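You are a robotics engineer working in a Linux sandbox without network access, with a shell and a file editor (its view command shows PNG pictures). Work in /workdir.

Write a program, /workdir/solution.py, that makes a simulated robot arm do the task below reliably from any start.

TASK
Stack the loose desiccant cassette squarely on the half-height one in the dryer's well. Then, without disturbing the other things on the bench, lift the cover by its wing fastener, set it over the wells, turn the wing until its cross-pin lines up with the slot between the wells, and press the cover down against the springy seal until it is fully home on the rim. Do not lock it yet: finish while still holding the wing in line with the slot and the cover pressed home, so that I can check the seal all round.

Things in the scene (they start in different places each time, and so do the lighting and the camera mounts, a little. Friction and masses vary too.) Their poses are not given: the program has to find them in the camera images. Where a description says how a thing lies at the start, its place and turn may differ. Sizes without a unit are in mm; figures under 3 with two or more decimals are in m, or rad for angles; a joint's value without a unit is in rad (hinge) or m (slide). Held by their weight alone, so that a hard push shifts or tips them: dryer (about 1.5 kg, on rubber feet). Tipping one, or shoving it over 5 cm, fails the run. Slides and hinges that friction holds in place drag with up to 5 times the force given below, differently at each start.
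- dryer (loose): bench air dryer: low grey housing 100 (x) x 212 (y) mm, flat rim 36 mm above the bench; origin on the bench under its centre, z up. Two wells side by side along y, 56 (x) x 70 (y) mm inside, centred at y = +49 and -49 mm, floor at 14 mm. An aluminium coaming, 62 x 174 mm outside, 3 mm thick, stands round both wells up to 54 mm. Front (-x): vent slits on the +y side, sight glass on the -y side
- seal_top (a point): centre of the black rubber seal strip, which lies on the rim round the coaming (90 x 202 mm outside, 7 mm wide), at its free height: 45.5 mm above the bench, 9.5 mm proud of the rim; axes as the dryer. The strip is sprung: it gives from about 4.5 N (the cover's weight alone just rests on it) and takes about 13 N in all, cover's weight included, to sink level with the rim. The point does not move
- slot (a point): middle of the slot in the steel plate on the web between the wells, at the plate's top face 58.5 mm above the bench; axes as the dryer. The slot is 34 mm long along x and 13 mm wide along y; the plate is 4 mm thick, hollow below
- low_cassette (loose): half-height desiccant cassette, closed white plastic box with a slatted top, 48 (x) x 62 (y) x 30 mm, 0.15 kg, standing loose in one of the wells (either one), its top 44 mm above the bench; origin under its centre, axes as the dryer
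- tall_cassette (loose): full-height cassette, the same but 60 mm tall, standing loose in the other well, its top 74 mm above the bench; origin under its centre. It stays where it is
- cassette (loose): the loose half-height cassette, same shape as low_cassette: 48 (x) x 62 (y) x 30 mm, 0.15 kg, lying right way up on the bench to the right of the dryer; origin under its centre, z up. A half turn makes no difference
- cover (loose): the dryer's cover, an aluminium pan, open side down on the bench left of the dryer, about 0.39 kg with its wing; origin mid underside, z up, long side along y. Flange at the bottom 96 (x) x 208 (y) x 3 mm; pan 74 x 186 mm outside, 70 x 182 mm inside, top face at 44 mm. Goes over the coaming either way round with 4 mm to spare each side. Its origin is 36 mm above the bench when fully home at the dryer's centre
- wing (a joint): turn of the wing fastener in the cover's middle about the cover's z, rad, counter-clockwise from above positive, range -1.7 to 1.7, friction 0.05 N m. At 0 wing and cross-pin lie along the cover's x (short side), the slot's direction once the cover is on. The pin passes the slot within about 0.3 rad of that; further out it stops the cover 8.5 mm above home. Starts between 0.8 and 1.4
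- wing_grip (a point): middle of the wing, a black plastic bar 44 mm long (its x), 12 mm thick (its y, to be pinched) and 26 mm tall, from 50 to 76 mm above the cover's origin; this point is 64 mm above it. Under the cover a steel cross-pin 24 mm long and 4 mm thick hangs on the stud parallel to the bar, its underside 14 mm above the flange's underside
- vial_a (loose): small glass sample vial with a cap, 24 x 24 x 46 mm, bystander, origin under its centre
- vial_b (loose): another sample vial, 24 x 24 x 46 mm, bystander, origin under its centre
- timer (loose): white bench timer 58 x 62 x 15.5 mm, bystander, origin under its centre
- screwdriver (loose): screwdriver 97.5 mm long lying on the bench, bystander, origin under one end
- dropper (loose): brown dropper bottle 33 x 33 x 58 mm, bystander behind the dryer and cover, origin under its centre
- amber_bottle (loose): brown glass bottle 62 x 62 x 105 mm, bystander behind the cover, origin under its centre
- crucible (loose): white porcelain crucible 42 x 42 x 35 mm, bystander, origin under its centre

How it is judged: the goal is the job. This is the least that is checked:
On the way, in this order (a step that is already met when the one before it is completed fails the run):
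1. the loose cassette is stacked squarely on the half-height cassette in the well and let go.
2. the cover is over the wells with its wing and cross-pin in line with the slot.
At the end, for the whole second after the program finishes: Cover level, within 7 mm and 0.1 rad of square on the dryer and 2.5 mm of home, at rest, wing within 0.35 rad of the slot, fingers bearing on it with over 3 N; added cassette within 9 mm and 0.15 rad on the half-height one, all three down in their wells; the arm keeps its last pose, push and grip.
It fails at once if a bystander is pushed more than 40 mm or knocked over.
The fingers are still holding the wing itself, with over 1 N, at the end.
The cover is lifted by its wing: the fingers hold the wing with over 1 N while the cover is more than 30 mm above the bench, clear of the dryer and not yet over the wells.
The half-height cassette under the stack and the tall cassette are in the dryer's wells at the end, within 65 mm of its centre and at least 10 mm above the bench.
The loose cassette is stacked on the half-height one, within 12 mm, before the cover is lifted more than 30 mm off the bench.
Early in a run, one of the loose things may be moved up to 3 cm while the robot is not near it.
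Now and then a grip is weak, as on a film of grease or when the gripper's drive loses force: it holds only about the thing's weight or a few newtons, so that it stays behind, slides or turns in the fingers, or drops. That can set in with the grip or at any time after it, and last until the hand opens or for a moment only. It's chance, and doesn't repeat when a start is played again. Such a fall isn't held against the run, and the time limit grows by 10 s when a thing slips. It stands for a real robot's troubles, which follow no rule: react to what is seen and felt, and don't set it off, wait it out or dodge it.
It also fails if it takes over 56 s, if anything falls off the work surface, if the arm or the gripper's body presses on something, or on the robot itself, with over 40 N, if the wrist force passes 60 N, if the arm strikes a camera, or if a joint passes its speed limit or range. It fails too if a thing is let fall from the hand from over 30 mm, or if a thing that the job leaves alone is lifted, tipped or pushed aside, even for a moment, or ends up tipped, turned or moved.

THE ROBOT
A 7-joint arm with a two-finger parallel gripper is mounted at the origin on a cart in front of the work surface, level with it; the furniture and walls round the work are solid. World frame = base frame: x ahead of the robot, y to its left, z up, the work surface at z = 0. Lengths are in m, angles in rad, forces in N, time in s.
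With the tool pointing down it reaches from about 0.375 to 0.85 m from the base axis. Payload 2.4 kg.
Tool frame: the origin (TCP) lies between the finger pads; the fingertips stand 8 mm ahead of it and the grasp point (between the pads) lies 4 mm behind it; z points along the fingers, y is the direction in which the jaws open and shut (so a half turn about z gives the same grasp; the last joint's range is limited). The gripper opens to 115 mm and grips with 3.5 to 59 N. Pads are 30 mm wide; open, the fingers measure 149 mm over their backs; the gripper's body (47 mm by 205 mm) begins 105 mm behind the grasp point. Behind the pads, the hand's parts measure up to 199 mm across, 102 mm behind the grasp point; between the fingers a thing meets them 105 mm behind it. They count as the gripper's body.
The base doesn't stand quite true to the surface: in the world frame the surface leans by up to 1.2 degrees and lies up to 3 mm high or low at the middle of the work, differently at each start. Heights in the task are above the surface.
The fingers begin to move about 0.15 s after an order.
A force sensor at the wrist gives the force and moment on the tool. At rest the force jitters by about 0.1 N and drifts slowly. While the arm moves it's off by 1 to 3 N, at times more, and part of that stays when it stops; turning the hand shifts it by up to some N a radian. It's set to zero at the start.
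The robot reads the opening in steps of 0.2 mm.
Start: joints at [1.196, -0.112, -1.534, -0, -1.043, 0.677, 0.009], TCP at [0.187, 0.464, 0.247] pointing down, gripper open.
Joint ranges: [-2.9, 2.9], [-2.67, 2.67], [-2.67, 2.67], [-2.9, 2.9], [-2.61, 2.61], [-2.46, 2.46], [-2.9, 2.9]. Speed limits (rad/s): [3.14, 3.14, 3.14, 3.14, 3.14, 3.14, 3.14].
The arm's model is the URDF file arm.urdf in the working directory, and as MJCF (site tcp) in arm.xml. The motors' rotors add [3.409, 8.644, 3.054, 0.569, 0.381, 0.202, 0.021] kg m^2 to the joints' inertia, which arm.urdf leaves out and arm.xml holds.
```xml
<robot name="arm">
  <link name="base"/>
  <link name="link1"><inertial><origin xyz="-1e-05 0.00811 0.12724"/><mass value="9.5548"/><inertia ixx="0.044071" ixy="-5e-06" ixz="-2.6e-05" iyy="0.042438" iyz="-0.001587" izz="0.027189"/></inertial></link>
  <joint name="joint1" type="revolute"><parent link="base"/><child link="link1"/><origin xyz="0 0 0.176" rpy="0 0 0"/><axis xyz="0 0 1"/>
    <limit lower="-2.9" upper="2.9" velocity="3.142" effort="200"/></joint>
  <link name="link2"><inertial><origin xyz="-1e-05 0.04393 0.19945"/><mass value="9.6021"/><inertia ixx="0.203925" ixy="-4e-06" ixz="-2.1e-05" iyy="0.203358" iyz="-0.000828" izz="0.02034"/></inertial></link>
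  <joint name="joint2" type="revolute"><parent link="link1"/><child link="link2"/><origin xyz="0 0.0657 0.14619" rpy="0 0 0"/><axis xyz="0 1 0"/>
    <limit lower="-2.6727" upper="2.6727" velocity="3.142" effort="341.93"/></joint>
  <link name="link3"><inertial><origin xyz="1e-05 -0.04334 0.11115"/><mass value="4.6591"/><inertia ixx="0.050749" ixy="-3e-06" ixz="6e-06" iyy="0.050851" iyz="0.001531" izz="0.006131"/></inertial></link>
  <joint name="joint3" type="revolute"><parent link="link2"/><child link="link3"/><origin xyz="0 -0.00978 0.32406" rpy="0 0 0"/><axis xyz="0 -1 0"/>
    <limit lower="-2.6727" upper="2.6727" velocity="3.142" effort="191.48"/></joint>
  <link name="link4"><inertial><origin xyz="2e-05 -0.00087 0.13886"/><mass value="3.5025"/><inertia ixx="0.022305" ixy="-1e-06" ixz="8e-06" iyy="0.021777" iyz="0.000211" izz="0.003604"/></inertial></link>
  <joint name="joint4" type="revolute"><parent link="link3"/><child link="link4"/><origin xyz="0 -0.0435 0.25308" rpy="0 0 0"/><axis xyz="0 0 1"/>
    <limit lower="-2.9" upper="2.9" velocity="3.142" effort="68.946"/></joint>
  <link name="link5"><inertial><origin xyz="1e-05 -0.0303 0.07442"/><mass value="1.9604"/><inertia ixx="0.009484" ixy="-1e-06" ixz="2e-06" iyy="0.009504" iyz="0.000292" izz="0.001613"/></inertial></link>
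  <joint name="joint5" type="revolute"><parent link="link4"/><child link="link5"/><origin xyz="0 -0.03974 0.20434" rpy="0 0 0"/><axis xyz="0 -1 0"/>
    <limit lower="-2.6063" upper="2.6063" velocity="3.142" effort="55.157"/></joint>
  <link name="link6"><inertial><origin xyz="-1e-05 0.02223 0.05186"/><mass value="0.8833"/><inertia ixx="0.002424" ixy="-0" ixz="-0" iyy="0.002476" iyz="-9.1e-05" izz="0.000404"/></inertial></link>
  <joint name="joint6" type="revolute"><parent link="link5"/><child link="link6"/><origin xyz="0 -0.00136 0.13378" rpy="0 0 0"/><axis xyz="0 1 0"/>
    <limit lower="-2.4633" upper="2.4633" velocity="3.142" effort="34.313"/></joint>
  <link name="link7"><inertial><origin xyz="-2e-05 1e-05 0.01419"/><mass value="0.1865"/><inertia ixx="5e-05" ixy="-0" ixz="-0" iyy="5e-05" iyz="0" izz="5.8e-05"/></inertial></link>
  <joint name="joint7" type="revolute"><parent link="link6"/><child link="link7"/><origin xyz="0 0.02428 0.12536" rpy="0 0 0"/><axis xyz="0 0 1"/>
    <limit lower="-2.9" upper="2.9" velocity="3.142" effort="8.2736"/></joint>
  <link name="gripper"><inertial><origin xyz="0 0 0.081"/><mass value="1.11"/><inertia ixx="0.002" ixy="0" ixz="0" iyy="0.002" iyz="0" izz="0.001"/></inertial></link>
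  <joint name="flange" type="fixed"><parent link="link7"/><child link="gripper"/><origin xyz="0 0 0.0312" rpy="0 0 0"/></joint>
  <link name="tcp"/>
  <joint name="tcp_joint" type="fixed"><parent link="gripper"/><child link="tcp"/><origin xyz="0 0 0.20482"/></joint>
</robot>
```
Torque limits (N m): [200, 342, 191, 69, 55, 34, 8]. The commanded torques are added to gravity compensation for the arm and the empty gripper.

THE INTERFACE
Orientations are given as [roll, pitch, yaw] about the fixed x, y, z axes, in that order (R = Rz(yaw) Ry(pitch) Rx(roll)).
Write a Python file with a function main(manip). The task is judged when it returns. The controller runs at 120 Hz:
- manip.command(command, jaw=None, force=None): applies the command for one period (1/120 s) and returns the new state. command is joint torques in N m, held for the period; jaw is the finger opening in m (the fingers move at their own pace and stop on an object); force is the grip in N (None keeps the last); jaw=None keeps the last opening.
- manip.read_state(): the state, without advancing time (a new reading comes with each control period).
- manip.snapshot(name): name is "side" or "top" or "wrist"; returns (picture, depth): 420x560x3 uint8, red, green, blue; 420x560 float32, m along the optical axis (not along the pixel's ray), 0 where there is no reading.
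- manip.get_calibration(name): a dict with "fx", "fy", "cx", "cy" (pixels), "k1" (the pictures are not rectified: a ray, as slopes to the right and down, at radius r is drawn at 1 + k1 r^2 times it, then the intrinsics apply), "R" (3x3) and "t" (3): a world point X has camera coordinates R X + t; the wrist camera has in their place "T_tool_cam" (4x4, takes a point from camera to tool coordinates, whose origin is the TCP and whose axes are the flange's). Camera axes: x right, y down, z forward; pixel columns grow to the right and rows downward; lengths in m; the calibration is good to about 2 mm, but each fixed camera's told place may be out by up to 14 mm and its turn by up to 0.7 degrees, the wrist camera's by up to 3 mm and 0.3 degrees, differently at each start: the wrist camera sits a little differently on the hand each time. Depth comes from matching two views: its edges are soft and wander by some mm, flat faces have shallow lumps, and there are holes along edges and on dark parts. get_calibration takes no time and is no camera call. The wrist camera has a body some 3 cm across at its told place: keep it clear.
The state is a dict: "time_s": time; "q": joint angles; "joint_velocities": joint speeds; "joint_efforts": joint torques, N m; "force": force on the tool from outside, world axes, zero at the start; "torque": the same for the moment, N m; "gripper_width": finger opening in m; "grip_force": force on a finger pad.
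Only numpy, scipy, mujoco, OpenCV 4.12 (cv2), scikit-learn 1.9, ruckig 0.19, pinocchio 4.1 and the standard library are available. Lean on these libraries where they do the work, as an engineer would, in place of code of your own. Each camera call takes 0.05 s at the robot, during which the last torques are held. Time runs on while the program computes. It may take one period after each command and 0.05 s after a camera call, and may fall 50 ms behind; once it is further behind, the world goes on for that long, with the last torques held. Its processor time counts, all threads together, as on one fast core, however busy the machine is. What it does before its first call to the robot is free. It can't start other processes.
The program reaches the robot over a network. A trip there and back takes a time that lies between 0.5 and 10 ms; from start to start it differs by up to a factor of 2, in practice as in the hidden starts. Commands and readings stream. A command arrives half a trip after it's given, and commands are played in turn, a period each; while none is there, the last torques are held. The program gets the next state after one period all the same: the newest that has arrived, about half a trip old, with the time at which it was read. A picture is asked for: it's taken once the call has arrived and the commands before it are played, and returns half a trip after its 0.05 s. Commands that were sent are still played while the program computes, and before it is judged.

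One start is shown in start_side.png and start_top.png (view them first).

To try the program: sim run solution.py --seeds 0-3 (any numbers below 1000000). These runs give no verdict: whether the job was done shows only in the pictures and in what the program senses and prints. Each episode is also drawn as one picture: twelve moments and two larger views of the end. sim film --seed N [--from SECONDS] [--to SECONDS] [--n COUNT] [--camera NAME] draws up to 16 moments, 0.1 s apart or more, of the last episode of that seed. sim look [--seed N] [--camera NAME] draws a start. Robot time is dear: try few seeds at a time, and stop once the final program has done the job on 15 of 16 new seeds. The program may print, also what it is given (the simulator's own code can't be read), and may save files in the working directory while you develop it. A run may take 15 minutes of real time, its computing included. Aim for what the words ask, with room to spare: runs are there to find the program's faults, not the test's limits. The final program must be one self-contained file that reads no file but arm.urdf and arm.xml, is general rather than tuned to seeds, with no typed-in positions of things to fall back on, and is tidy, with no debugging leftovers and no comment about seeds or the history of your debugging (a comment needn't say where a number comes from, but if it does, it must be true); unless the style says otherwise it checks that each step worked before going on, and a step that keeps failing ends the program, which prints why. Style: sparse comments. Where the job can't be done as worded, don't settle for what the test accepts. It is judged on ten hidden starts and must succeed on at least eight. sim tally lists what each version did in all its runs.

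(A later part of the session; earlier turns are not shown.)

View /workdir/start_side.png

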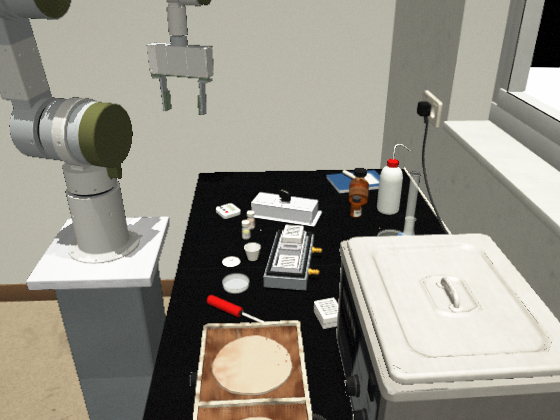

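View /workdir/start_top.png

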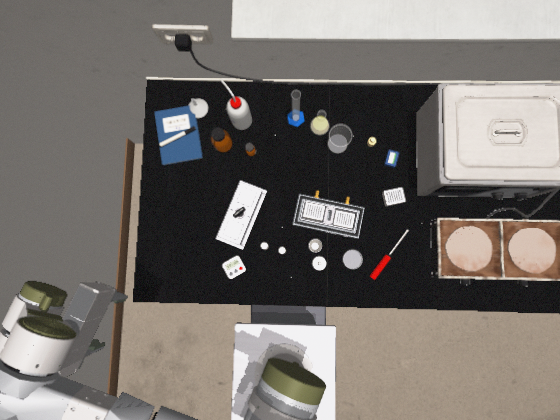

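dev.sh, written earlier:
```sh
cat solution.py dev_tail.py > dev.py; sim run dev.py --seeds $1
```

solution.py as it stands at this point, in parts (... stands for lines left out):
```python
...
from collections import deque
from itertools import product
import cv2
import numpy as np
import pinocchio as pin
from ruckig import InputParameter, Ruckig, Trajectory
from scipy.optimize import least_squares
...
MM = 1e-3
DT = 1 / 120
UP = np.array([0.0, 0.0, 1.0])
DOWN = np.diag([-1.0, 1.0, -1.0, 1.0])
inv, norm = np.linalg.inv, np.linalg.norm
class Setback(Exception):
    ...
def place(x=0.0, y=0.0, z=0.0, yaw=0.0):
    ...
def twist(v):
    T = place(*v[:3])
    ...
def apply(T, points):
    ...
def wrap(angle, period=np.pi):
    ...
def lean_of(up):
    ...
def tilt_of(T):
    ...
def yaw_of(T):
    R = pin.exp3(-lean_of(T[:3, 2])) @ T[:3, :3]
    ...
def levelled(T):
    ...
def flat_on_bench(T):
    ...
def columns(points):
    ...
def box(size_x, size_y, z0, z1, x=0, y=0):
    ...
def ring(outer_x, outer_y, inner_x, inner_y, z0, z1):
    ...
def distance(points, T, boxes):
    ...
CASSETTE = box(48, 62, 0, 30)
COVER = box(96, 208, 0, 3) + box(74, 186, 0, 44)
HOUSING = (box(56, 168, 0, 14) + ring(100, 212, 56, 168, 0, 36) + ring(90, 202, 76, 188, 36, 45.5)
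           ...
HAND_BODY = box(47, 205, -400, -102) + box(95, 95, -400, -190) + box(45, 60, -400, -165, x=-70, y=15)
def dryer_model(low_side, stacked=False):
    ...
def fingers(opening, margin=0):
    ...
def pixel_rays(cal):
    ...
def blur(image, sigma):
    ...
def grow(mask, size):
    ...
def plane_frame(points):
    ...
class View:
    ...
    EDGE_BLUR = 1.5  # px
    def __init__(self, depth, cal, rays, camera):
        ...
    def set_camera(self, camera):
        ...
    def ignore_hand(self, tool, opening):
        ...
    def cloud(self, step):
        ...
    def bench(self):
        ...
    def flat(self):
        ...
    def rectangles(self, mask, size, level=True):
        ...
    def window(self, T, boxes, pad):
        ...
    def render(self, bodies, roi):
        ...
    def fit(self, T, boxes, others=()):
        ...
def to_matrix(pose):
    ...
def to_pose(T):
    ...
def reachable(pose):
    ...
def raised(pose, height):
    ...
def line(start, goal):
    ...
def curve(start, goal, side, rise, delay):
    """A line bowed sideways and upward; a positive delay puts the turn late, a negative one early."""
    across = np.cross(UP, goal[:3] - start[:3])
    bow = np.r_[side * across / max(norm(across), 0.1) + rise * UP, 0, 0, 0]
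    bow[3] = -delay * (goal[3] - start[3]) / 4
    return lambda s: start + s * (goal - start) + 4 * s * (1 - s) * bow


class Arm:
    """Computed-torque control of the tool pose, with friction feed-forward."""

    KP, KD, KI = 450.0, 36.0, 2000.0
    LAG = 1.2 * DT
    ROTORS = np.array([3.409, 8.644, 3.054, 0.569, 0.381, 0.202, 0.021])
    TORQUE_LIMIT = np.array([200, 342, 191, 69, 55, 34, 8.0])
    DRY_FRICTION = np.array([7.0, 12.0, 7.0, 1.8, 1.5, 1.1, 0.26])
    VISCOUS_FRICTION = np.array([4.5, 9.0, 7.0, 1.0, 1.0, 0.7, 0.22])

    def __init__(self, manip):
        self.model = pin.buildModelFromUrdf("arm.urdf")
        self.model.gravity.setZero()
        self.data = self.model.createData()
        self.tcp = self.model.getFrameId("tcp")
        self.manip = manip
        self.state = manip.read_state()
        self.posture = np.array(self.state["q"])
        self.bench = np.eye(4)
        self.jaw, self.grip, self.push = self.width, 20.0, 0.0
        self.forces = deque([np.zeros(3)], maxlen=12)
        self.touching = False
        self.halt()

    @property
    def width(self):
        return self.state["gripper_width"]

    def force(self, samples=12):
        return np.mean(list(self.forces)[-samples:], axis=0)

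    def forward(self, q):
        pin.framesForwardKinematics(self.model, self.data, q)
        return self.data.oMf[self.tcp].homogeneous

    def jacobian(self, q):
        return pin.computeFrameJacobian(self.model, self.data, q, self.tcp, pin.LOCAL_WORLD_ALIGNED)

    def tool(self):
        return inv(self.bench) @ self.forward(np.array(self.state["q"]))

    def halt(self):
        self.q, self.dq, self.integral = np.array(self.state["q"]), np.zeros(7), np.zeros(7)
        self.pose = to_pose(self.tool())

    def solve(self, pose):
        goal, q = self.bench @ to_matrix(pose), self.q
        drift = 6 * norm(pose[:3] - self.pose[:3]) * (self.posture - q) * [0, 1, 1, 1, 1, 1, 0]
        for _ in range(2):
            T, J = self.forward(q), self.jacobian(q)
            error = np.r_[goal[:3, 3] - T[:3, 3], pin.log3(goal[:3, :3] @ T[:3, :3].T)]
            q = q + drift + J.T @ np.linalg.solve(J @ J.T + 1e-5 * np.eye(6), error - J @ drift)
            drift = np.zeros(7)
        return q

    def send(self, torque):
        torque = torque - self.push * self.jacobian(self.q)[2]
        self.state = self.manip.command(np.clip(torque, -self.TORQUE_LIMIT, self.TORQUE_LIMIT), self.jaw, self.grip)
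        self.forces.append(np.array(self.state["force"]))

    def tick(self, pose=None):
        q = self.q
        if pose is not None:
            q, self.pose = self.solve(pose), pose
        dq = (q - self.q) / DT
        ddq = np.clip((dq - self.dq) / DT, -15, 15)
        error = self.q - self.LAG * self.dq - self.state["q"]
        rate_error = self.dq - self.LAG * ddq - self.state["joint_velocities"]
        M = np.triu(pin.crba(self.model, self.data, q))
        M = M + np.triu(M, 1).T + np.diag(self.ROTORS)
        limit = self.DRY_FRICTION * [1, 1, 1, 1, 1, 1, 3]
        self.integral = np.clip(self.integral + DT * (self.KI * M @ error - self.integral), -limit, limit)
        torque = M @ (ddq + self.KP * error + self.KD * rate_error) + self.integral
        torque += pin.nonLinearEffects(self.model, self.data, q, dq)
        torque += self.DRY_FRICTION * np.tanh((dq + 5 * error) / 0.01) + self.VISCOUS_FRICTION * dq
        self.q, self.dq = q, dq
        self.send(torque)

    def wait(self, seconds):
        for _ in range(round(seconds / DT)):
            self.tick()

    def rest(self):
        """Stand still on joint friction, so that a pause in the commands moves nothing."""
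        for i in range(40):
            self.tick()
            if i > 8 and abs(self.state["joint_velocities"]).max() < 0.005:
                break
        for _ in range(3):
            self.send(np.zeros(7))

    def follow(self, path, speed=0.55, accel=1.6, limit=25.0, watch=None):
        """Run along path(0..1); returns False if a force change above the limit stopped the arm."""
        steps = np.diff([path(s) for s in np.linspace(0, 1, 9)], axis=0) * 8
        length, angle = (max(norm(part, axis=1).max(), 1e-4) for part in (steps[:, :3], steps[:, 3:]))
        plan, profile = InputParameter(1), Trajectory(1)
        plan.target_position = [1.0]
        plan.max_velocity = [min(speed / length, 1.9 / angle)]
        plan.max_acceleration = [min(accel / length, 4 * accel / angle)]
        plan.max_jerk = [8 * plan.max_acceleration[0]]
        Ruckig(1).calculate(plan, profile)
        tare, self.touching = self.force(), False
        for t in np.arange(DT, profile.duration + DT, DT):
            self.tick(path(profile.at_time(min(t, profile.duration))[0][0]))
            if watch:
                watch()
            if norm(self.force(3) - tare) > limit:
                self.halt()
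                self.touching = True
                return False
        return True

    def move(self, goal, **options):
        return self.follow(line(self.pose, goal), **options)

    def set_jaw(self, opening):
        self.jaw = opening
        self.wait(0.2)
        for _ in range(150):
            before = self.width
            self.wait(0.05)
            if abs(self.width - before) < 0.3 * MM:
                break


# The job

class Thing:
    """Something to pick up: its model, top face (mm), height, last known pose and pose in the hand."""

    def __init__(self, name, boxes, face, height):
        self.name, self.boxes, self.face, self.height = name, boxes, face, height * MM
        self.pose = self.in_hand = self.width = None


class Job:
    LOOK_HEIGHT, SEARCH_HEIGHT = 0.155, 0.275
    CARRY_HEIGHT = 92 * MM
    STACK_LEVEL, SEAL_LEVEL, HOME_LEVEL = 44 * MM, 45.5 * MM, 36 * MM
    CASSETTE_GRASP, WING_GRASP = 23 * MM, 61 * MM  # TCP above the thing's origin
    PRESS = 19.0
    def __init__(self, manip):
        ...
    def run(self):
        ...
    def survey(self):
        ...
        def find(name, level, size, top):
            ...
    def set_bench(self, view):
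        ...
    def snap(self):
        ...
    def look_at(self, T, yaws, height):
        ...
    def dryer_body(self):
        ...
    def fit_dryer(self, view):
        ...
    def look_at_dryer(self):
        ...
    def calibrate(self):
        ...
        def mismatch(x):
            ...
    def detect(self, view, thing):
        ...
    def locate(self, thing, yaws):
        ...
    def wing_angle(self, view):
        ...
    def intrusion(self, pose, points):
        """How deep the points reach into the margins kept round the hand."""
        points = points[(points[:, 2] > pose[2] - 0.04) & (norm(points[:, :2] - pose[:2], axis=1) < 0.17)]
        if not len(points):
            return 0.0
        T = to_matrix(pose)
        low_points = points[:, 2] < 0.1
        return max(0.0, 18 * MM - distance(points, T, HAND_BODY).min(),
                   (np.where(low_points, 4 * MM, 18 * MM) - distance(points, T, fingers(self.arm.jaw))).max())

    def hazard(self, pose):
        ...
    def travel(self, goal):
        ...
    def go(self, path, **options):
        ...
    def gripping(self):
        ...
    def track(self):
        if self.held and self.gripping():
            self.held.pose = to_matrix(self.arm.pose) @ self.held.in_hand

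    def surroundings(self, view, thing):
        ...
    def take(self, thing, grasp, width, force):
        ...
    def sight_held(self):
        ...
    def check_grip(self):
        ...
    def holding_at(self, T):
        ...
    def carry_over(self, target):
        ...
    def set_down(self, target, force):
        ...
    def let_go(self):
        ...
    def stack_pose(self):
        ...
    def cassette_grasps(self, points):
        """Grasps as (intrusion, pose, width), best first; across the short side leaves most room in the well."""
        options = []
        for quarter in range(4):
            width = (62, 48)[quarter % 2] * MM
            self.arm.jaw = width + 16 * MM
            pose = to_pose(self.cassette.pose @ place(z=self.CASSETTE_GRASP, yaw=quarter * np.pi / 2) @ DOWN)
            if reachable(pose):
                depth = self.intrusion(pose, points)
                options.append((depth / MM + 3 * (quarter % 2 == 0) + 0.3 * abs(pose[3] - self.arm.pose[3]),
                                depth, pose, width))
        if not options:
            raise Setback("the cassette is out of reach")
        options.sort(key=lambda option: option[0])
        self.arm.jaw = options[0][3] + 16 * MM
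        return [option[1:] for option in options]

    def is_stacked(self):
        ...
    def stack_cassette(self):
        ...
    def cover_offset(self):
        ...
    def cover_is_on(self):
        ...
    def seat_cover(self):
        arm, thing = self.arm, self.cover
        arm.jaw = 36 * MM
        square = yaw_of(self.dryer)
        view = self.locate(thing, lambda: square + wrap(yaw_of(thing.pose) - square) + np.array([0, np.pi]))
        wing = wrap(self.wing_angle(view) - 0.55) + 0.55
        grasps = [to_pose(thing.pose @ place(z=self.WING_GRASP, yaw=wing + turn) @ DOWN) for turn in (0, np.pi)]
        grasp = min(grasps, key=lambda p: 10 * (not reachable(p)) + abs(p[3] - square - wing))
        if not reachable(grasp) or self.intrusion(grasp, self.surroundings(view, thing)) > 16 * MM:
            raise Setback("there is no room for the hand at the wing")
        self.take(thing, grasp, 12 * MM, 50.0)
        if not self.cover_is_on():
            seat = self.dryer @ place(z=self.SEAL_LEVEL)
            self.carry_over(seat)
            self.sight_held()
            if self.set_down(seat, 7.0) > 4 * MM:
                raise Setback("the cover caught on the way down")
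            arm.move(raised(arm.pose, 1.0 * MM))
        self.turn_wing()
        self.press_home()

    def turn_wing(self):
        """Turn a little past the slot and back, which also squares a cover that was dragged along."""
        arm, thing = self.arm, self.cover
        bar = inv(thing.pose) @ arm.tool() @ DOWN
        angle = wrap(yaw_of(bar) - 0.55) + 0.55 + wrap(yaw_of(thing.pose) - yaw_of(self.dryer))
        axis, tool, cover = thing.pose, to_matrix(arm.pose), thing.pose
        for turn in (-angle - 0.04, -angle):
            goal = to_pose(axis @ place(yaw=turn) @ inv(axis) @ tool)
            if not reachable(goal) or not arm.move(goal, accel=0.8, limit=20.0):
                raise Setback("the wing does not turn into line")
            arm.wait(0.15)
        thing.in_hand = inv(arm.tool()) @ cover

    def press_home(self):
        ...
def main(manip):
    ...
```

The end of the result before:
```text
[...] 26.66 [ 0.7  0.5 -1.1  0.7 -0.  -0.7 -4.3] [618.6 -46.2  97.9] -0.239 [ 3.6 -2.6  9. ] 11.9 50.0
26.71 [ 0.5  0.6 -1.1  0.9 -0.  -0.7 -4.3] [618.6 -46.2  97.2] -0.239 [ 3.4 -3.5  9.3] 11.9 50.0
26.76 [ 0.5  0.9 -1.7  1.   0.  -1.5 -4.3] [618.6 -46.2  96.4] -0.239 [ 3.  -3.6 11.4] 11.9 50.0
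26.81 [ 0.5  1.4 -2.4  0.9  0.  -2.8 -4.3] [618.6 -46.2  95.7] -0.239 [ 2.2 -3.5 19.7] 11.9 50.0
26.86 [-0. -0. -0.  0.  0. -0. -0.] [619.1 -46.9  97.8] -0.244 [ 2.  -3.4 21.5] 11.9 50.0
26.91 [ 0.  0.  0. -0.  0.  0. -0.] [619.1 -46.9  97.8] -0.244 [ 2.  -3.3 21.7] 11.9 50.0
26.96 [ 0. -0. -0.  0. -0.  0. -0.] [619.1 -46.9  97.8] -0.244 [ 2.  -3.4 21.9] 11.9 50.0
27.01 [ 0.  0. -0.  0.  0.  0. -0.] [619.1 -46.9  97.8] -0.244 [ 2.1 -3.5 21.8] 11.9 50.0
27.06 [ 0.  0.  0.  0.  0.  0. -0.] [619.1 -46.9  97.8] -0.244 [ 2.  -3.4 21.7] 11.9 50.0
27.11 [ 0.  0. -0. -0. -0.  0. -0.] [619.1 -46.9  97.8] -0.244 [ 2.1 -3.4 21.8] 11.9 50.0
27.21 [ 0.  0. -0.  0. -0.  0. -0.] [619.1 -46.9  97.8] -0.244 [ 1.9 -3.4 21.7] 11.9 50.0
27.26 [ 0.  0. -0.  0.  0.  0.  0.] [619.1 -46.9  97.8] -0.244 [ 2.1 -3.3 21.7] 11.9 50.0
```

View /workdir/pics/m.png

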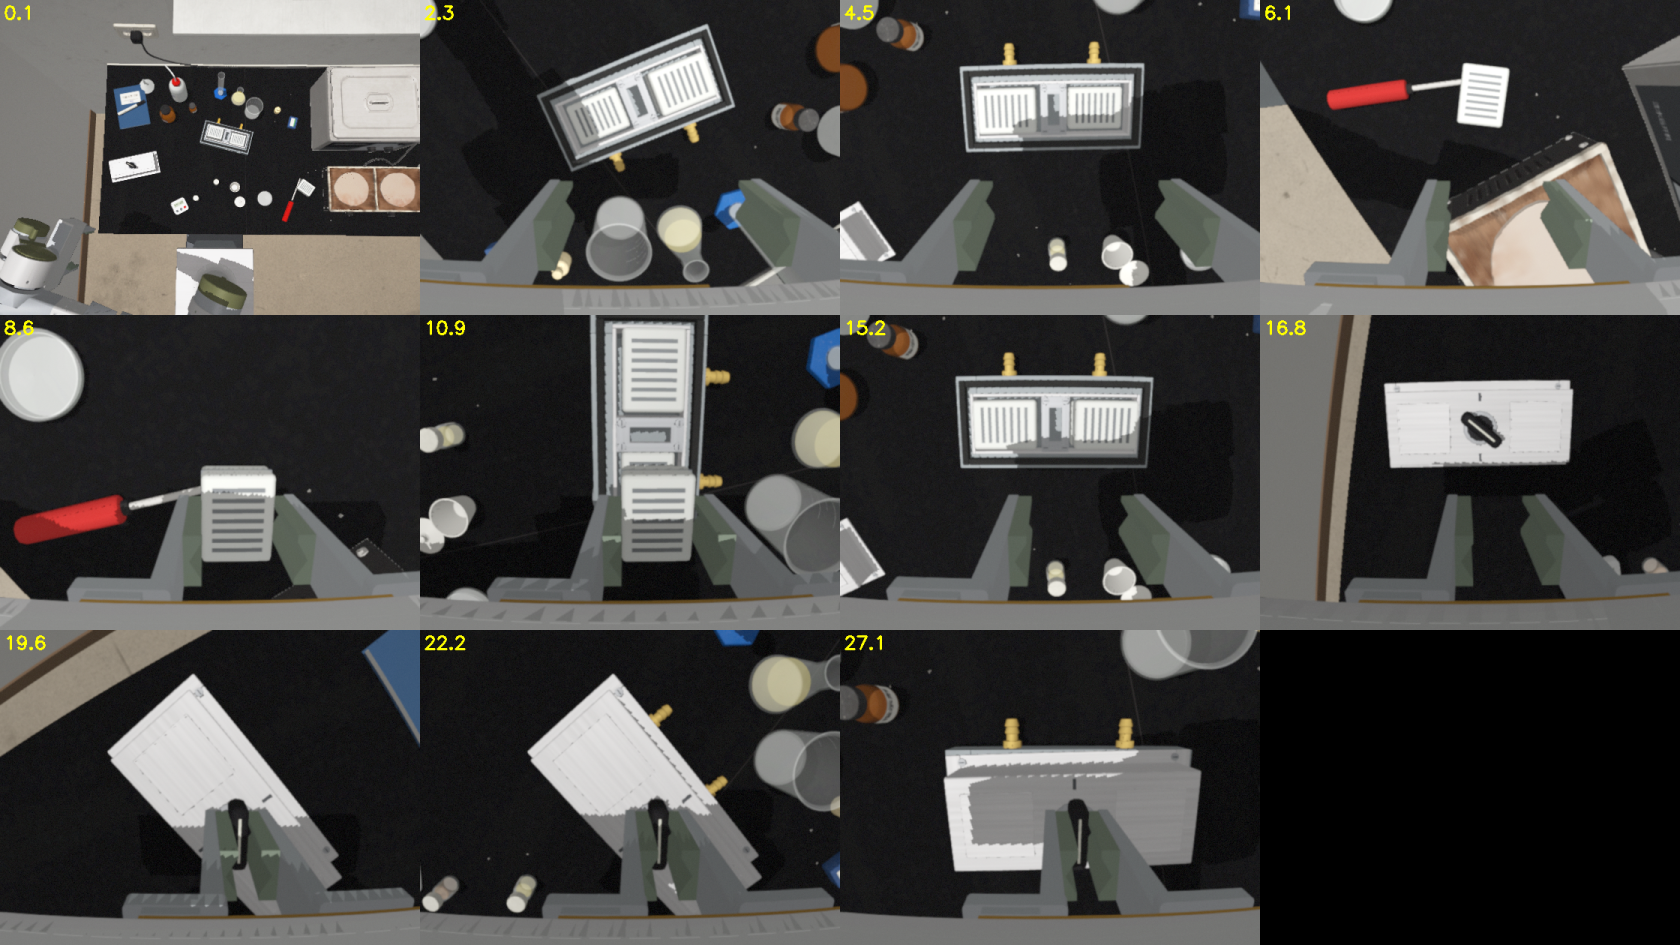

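```bash
cd /workdir; python - <<'E'
import pickle
from solution import *
np.set_printoptions(linewidth=220,suppress=True,precision=1)
V,L,C=pickle.load(open('data/r35620749.pkl','rb'))
F=norm(L[:,35:38],axis=1); print(F.max(),L[F.argmax(),0]); print([ (round(L[i,0],2),round(F[i],1)) for i in np.where(F>7)[0][::4]])
print(L[-3:,22:29])
v=V[3]; w=View(v['dep'],v['cal'],pixel_rays(v['cal']),v['tool']@v['mount']); 
for u in range(170,280,10): print(u,w.height[70:130,u].max()*1e3)
v=V[7]; w=View(v['dep'],v['cal'],pixel_rays(v['cal']),v['tool']@v['mount']); print(w.height[125:180,293]*1e3)
E
sim film --seed 0 --from 27.2 --to 28.6 --n 4 --camera wrist
```

```text
23.48121067799001 26.8333
[(np.float64(7.86), np.float64(7.3)), (np.float64(23.94), np.float64(13.4)), (np.float64(23.98), np.float64(7.2)), (np.float64(26.41), np.float64(7.2)), (np.float64(26.44), np.float64(7.6)), (np.float64(26.48), np.float64(7.9)), (np.float64(26.51), np.float64(8.2)), (np.float64(26.54), np.float64(8.5)), (np.float64(26.58), np.float64(9.1)), (np.float64(26.61), np.float64(9.6)), (np.float64(26.64), np.float64(9.7)), (np.float64(26.68), np.float64(10.1)), (np.float64(26.71), np.float64(10.5)), (np.float64(26.74), np.float64(17.1)), (np.float64(26.78), np.float64(17.3)), (np.float64(26.81), np.float64(20.2)), (np.float64(26.84), np.float64(22.9)), (np.float64(26.88), np.float64(22.2)), (np.float64(26.91), np.float64(22.1)), (np.float64(26.94), np.float64(22.1)), (np.float64(26.98), np.float64(22.1)), (np.float64(27.01), np.float64(22.2)), (np.float64(27.04), np.float64(22.3)), (np.float64(27.08), np.float64(22.1)), (np.float64(27.11), np.float64(22.2)), (np.float64(27.19), np.float64(22.2)), (np.float64(27.22), np.float64(22.1)), (np.float64(27.26), np.float64(22.1))]
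[[-0.2  0.  -0.1 -0.   0.   0.  -0. ]
 [ 0.2  0.5 -0.1  0.   0.   0.   0. ]
 [ 0.  -0.1  0.  -0.   0.  -0.   0. ]]
170 340.0685
180 340.0685
190 22.725445
200 16.770655
210 340.0685
220 340.0685
230 340.0685
240 14.517883
250 340.0685
260 340.0685
270 30.635098
[43.8 43.8 44.3 44.5 45.3 46.8 46.7 46.6 47.7 49.5 50.6 48.1 48.6 50.4 52.7 59.5 67.6 72.8 74.7 74.9 76.1 75.9 75.1 75.3 76.2 74.9 76.2 74.2 76.5 76.4 76.4 75.1 74.1 75.2 75.5 75.3 75.2 74.8 73.2 67.8 59.5 52.  51.
 48.  47.7 46.8 46.3 45.8 44.9 46.1 43.1 43.9 43.6 43.1 44.9]
picture: /workdir/pics/part_0_0.png
```

```bash
cd /workdir; python - <<'E'
s=open('solution.py').read()
def rep(a,b):
    global s
    assert s.count(a)==1,(a,s.count(a)); s=s.replace(a,b)
rep("""        steps = np.diff([path(s) for s in np.linspace(0, 1, 9)], axis=0) * 8
""","""        poses = np.array([path(s) for s in np.linspace(0, 1, 9)])
        poses[:, 3] -= np.arctan2(poses[:, 1], poses[:, 0])  # the last joint's share of the turn
        steps = np.diff(poses, axis=0) * 8
""")
rep("1.9 / angle","2.1 / angle")
rep("23 * MM, 61 * MM","25 * MM, 61 * MM")
rep("PRESS = 19.0","PRESS = 16.0")
rep("np.where(low_points, 4 * MM, 18 * MM)","np.where(low_points, 7 * MM, 18 * MM)")
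rep("depth / MM + 3 * (quarter % 2 == 0) + 0.3","depth / MM + 1.5 * (quarter % 2 == 0) + 0.3")
rep("self.held.pose = to_matrix(self.arm.pose) @ self.held.in_hand","self.held.pose = self.arm.tool() @ self.held.in_hand")
rep("""        axis, tool, cover = thing.pose, to_matrix(arm.pose), thing.pose
        for turn in (-angle - 0.04, -angle):""","""        axis, tool = thing.pose, arm.tool()
        for turn in (-angle - 0.03, -angle):""")
rep("thing.in_hand = inv(arm.tool()) @ cover","thing.in_hand = thing.in_hand @ place(yaw=angle)")
rep("arm.move(raised(arm.pose, 1.0 * MM))","arm.move(raised(arm.pose, 1.5 * MM))\n            self.track()")
rep("push > 12","push > 11")
open('solution.py','w').write(s)
E
touch quiet; sh dev.sh 1-6
```

```text
seed 1: ran (8.7 s, 0.39 s of it while the program computed)
  peaks (forces smoothed over 0.04 s; joint_speed as a share of its limit): {'wrist_N': 2.62, 'joint_speed': 0.67}
  printed:
    0.1-4.2 calibrate [ 2.  -2.  -0.5]
    5.7-5.7 is_stacked 
    5.7 s, g: there is no room for the hand at the cassette
    6.4-6.4 is_stacked 
    6.4 s, g: there is no room for the hand at the cassette
    6.8-6.8 is_stacked 
    6.8 s, g: there is no room for the hand at the cassette
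    7.3-7.3 is_stacked 
    7.3 s, g: there is no room for the hand at the cassette
    Stopped: g keeps failing.
    data/r36243197.pkl
seed 2: ran (27.46 s, 0.43 s of it while the program computed)
  peaks (forces smoothed over 0.04 s; joint_speed as a share of its limit): {'wrist_N': 32.13, 'joint_speed': 0.67}
  printed:
    0.1-4.4 calibrate [-0.2 -3.3 -0.8]
    5.7-5.7 is_stacked 
    5.7-7.6 take w 47.9 f 30.0 yaw -1.58
    8.0-8.2 sight_held slip 0.4 [-0.1  0.5 25.8] f 30.0
    10.0-10.1 sight_held slip 0.3 [-0.   0.8 25.8] f 30.0
    10.1-11.9 set_down 0.4
    14.3-14.3 is_stacked True [-1.4  0.5  0.4] yaw -3.140 tilt 0.000
    15.7-18.0 take w 11.9 f 49.9 yaw 0.75
    18.4-18.6 sight_held slip 0.1 [-0.3 -0.  61.3] f 49.9
    21.0-21.1 sight_held slip 0.3 [-0.4 -0.  61.2] f 49.9
    21.1-22.8 set_down -0.2
    25.9-26.0 sight_held slip 0.3 [-0.3 -0.1 61.3] f 49.9
    24.9-26.2 press_home [-0.3 -0.6 36.6] yaw 3.101 tilt 0.002 wing 0.038 F [-1.1  1.  17.5]
    Cover home, wing in line with the slot; holding.
    data/r36397053.pkl
seed 3: ran (36.93 s, 0.42 s of it while the program computed)
  peaks (forces smoothed over 0.04 s; joint_speed as a share of its limit): {'wrist_N': 33.71, 'joint_speed': 0.68}
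  printed:
    0.1-4.3 calibrate [-0.3 -0.8 -0.2]
    5.5-5.5 is_stacked 
    5.5-7.5 take w 58.4 f 30.0 yaw -0.99
    7.7 s, g: the hand met something on its way
    9.6-9.6 is_stacked 
    9.6-11.8 take w 58.4 f 30.0 yaw 0.18
    12.0 s, g: the hand met something on its way
    13.9-13.9 is_stacked 
    13.9-16.1 take w 47.9 f 30.0 yaw -0.91
    16.5-16.6 sight_held slip 0.7 [-0.1  0.2 25.5] f 30.0
    18.6-18.8 sight_held slip 0.2 [-0.1  0.4 25.5] f 30.0
    18.8-20.5 set_down 0.6
    22.9-22.9 is_stacked True [-0.4 -0.3  0.5] yaw -0.011 tilt 0.000
    24.7-27.2 take w 11.9 f 50.0 yaw 0.47
    27.5-27.7 sight_held slip 0.0 [ 0.1 -0.2 61.6] f 50.0
    30.3-30.4 sight_held slip 0.0 [ 0.  -0.  61.6] f 50.0
    30.4-32.1 set_down -0.4
    35.4-35.5 sight_held slip 0.1 [ 0.2 -0.1 61.5] f 50.0
    34.4-35.6 press_home [-0.2  0.1 36.7] yaw 3.108 tilt 0.001 wing 0.029 F [ 0.3 -0.1 18.2]
    Cover home, wing in line with the slot; holding.
    data/r36470583.pkl
seed 4: ran (29.42 s, 0.44 s of it while the program computed)
  peaks (forces smoothed over 0.04 s; joint_speed as a share of its limit): {'wrist_N': 33.84, 'joint_speed': 0.67}
  printed:
    0.1-4.5 calibrate [-0.1 -0.3 -0.1]
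    7.7-7.7 is_stacked 
    7.7-9.6 take w 47.9 f 30.0 yaw -2.99
    9.9-10.1 sight_held slip 0.9 [-0.4  0.2 25.4] f 30.0
    12.1-12.3 sight_held slip 0.5 [-0.1  0.1 25.3] f 30.0
    12.3-14.0 set_down 1.2
    16.4-16.4 is_stacked True [-0.2  0.3  0.8] yaw -3.133 tilt 0.000
    17.7-20.2 take w 11.9 f 50.0 yaw 0.78
    20.6-20.8 sight_held slip 0.4 [ 0.1 -0.1 61.1] f 50.0
    22.8-23.0 sight_held slip 0.1 [-0.  -0.1 61. ] f 50.0
    23.0-24.6 set_down 0.4
    27.9-28.0 sight_held slip 0.1 [ 0.3 -0.2 61. ] f 50.0
    26.9-28.1 press_home [-0.7  0.4 37.4] yaw -3.141 tilt 0.000 wing -0.004 F [-0.8  3.  17.7]
    Cover home, wing in line with the slot; holding.
    data/r36425402.pkl
seed 5: ran (28.31 s, 0.5 s of it while the program computed)
  peaks (forces smoothed over 0.04 s; joint_speed as a share of its limit): {'wrist_N': 34.22, 'joint_speed': 0.67}
  printed:
    0.1-4.4 calibrate [-0.7  1.   0.3]
    5.8-5.8 is_stacked 
    5.8-8.3 take w 47.9 f 30.0 yaw 1.46
    8.6-8.8 sight_held slip 0.6 [-0.   0.9 26.1] f 30.0
    11.0-11.1 sight_held slip 0.2 [ 0.1  0.8 26. ] f 30.0
    11.1-12.9 set_down 0.2
    15.3-15.3 is_stacked True [ 0.4 -0.8  0.3] yaw -3.128 tilt 0.000
    16.8-19.0 take w 11.9 f 50.0 yaw 1.00
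    19.4-19.6 sight_held slip 0.2 [ 0.3 -0.1 61.8] f 50.0
    21.9-22.0 sight_held slip 0.2 [ 0.2 -0.1 61.7] f 50.0
    22.0-23.7 set_down -0.6
    26.8-26.9 sight_held slip 0.1 [ 0.1  0.1 61.7] f 50.0
    25.7-27.0 press_home [-0.8 -0.6 36.4] yaw -0.000 tilt 0.001 wing -0.003 F [-0.3  0.8 18.9]
    Cover home, wing in line with the slot; holding.
    data/r36499731.pkl
seed 6: ran (28.21 s, 0.42 s of it while the program computed)
  peaks (forces smoothed over 0.04 s; joint_speed as a share of its limit): {'wrist_N': 34.75, 'joint_speed': 0.67}
  printed:
    0.1-4.4 calibrate [-1.  -1.  -0.3]
    5.8-5.8 is_stacked 
    5.8-7.7 take w 47.7 f 30.0 yaw 0.63
    8.0-8.2 sight_held slip 0.5 [ 0.   0.7 26.1] f 30.0
    10.5-10.6 sight_held slip 0.3 [ 0.2  0.5 26.1] f 30.0
    10.6-12.4 set_down 0.4
    14.8-14.8 is_stacked True [-0.1 -0.4  0.5] yaw -3.113 tilt 0.000
    16.6-18.8 take w 11.9 f 49.8 yaw -0.47
    19.2-19.3 sight_held slip 0.3 [ 0.1 -0.4 61.7] f 49.8
    21.8-21.9 sight_held slip 0.2 [ 0.  -0.4 61.8] f 49.8
    21.9-23.6 set_down -0.5
    26.6-26.7 sight_held slip 0.3 [ 0.1 -0.1 61.6] f 49.8
    25.6-26.9 press_home [-0.2  0.2 36.6] yaw 3.104 tilt 0.003 wing 0.033 F [ 1.2 -0.8 18.4]
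    Cover home, wing in line with the slot; holding.
    data/r36628519.pkl
seed 1 drawn, picture: /workdir/pics/film_12_1.png
seed 2 drawn, picture: /workdir/pics/film_12_2.png
seed 3 drawn, picture: /workdir/pics/film_12_3.png
seed 4 drawn, picture: /workdir/pics/film_12_4.png
seed 5 drawn, picture: /workdir/pics/film_12_5.png
seed 6 drawn, picture: /workdir/pics/film_12_6.png
6 run
```

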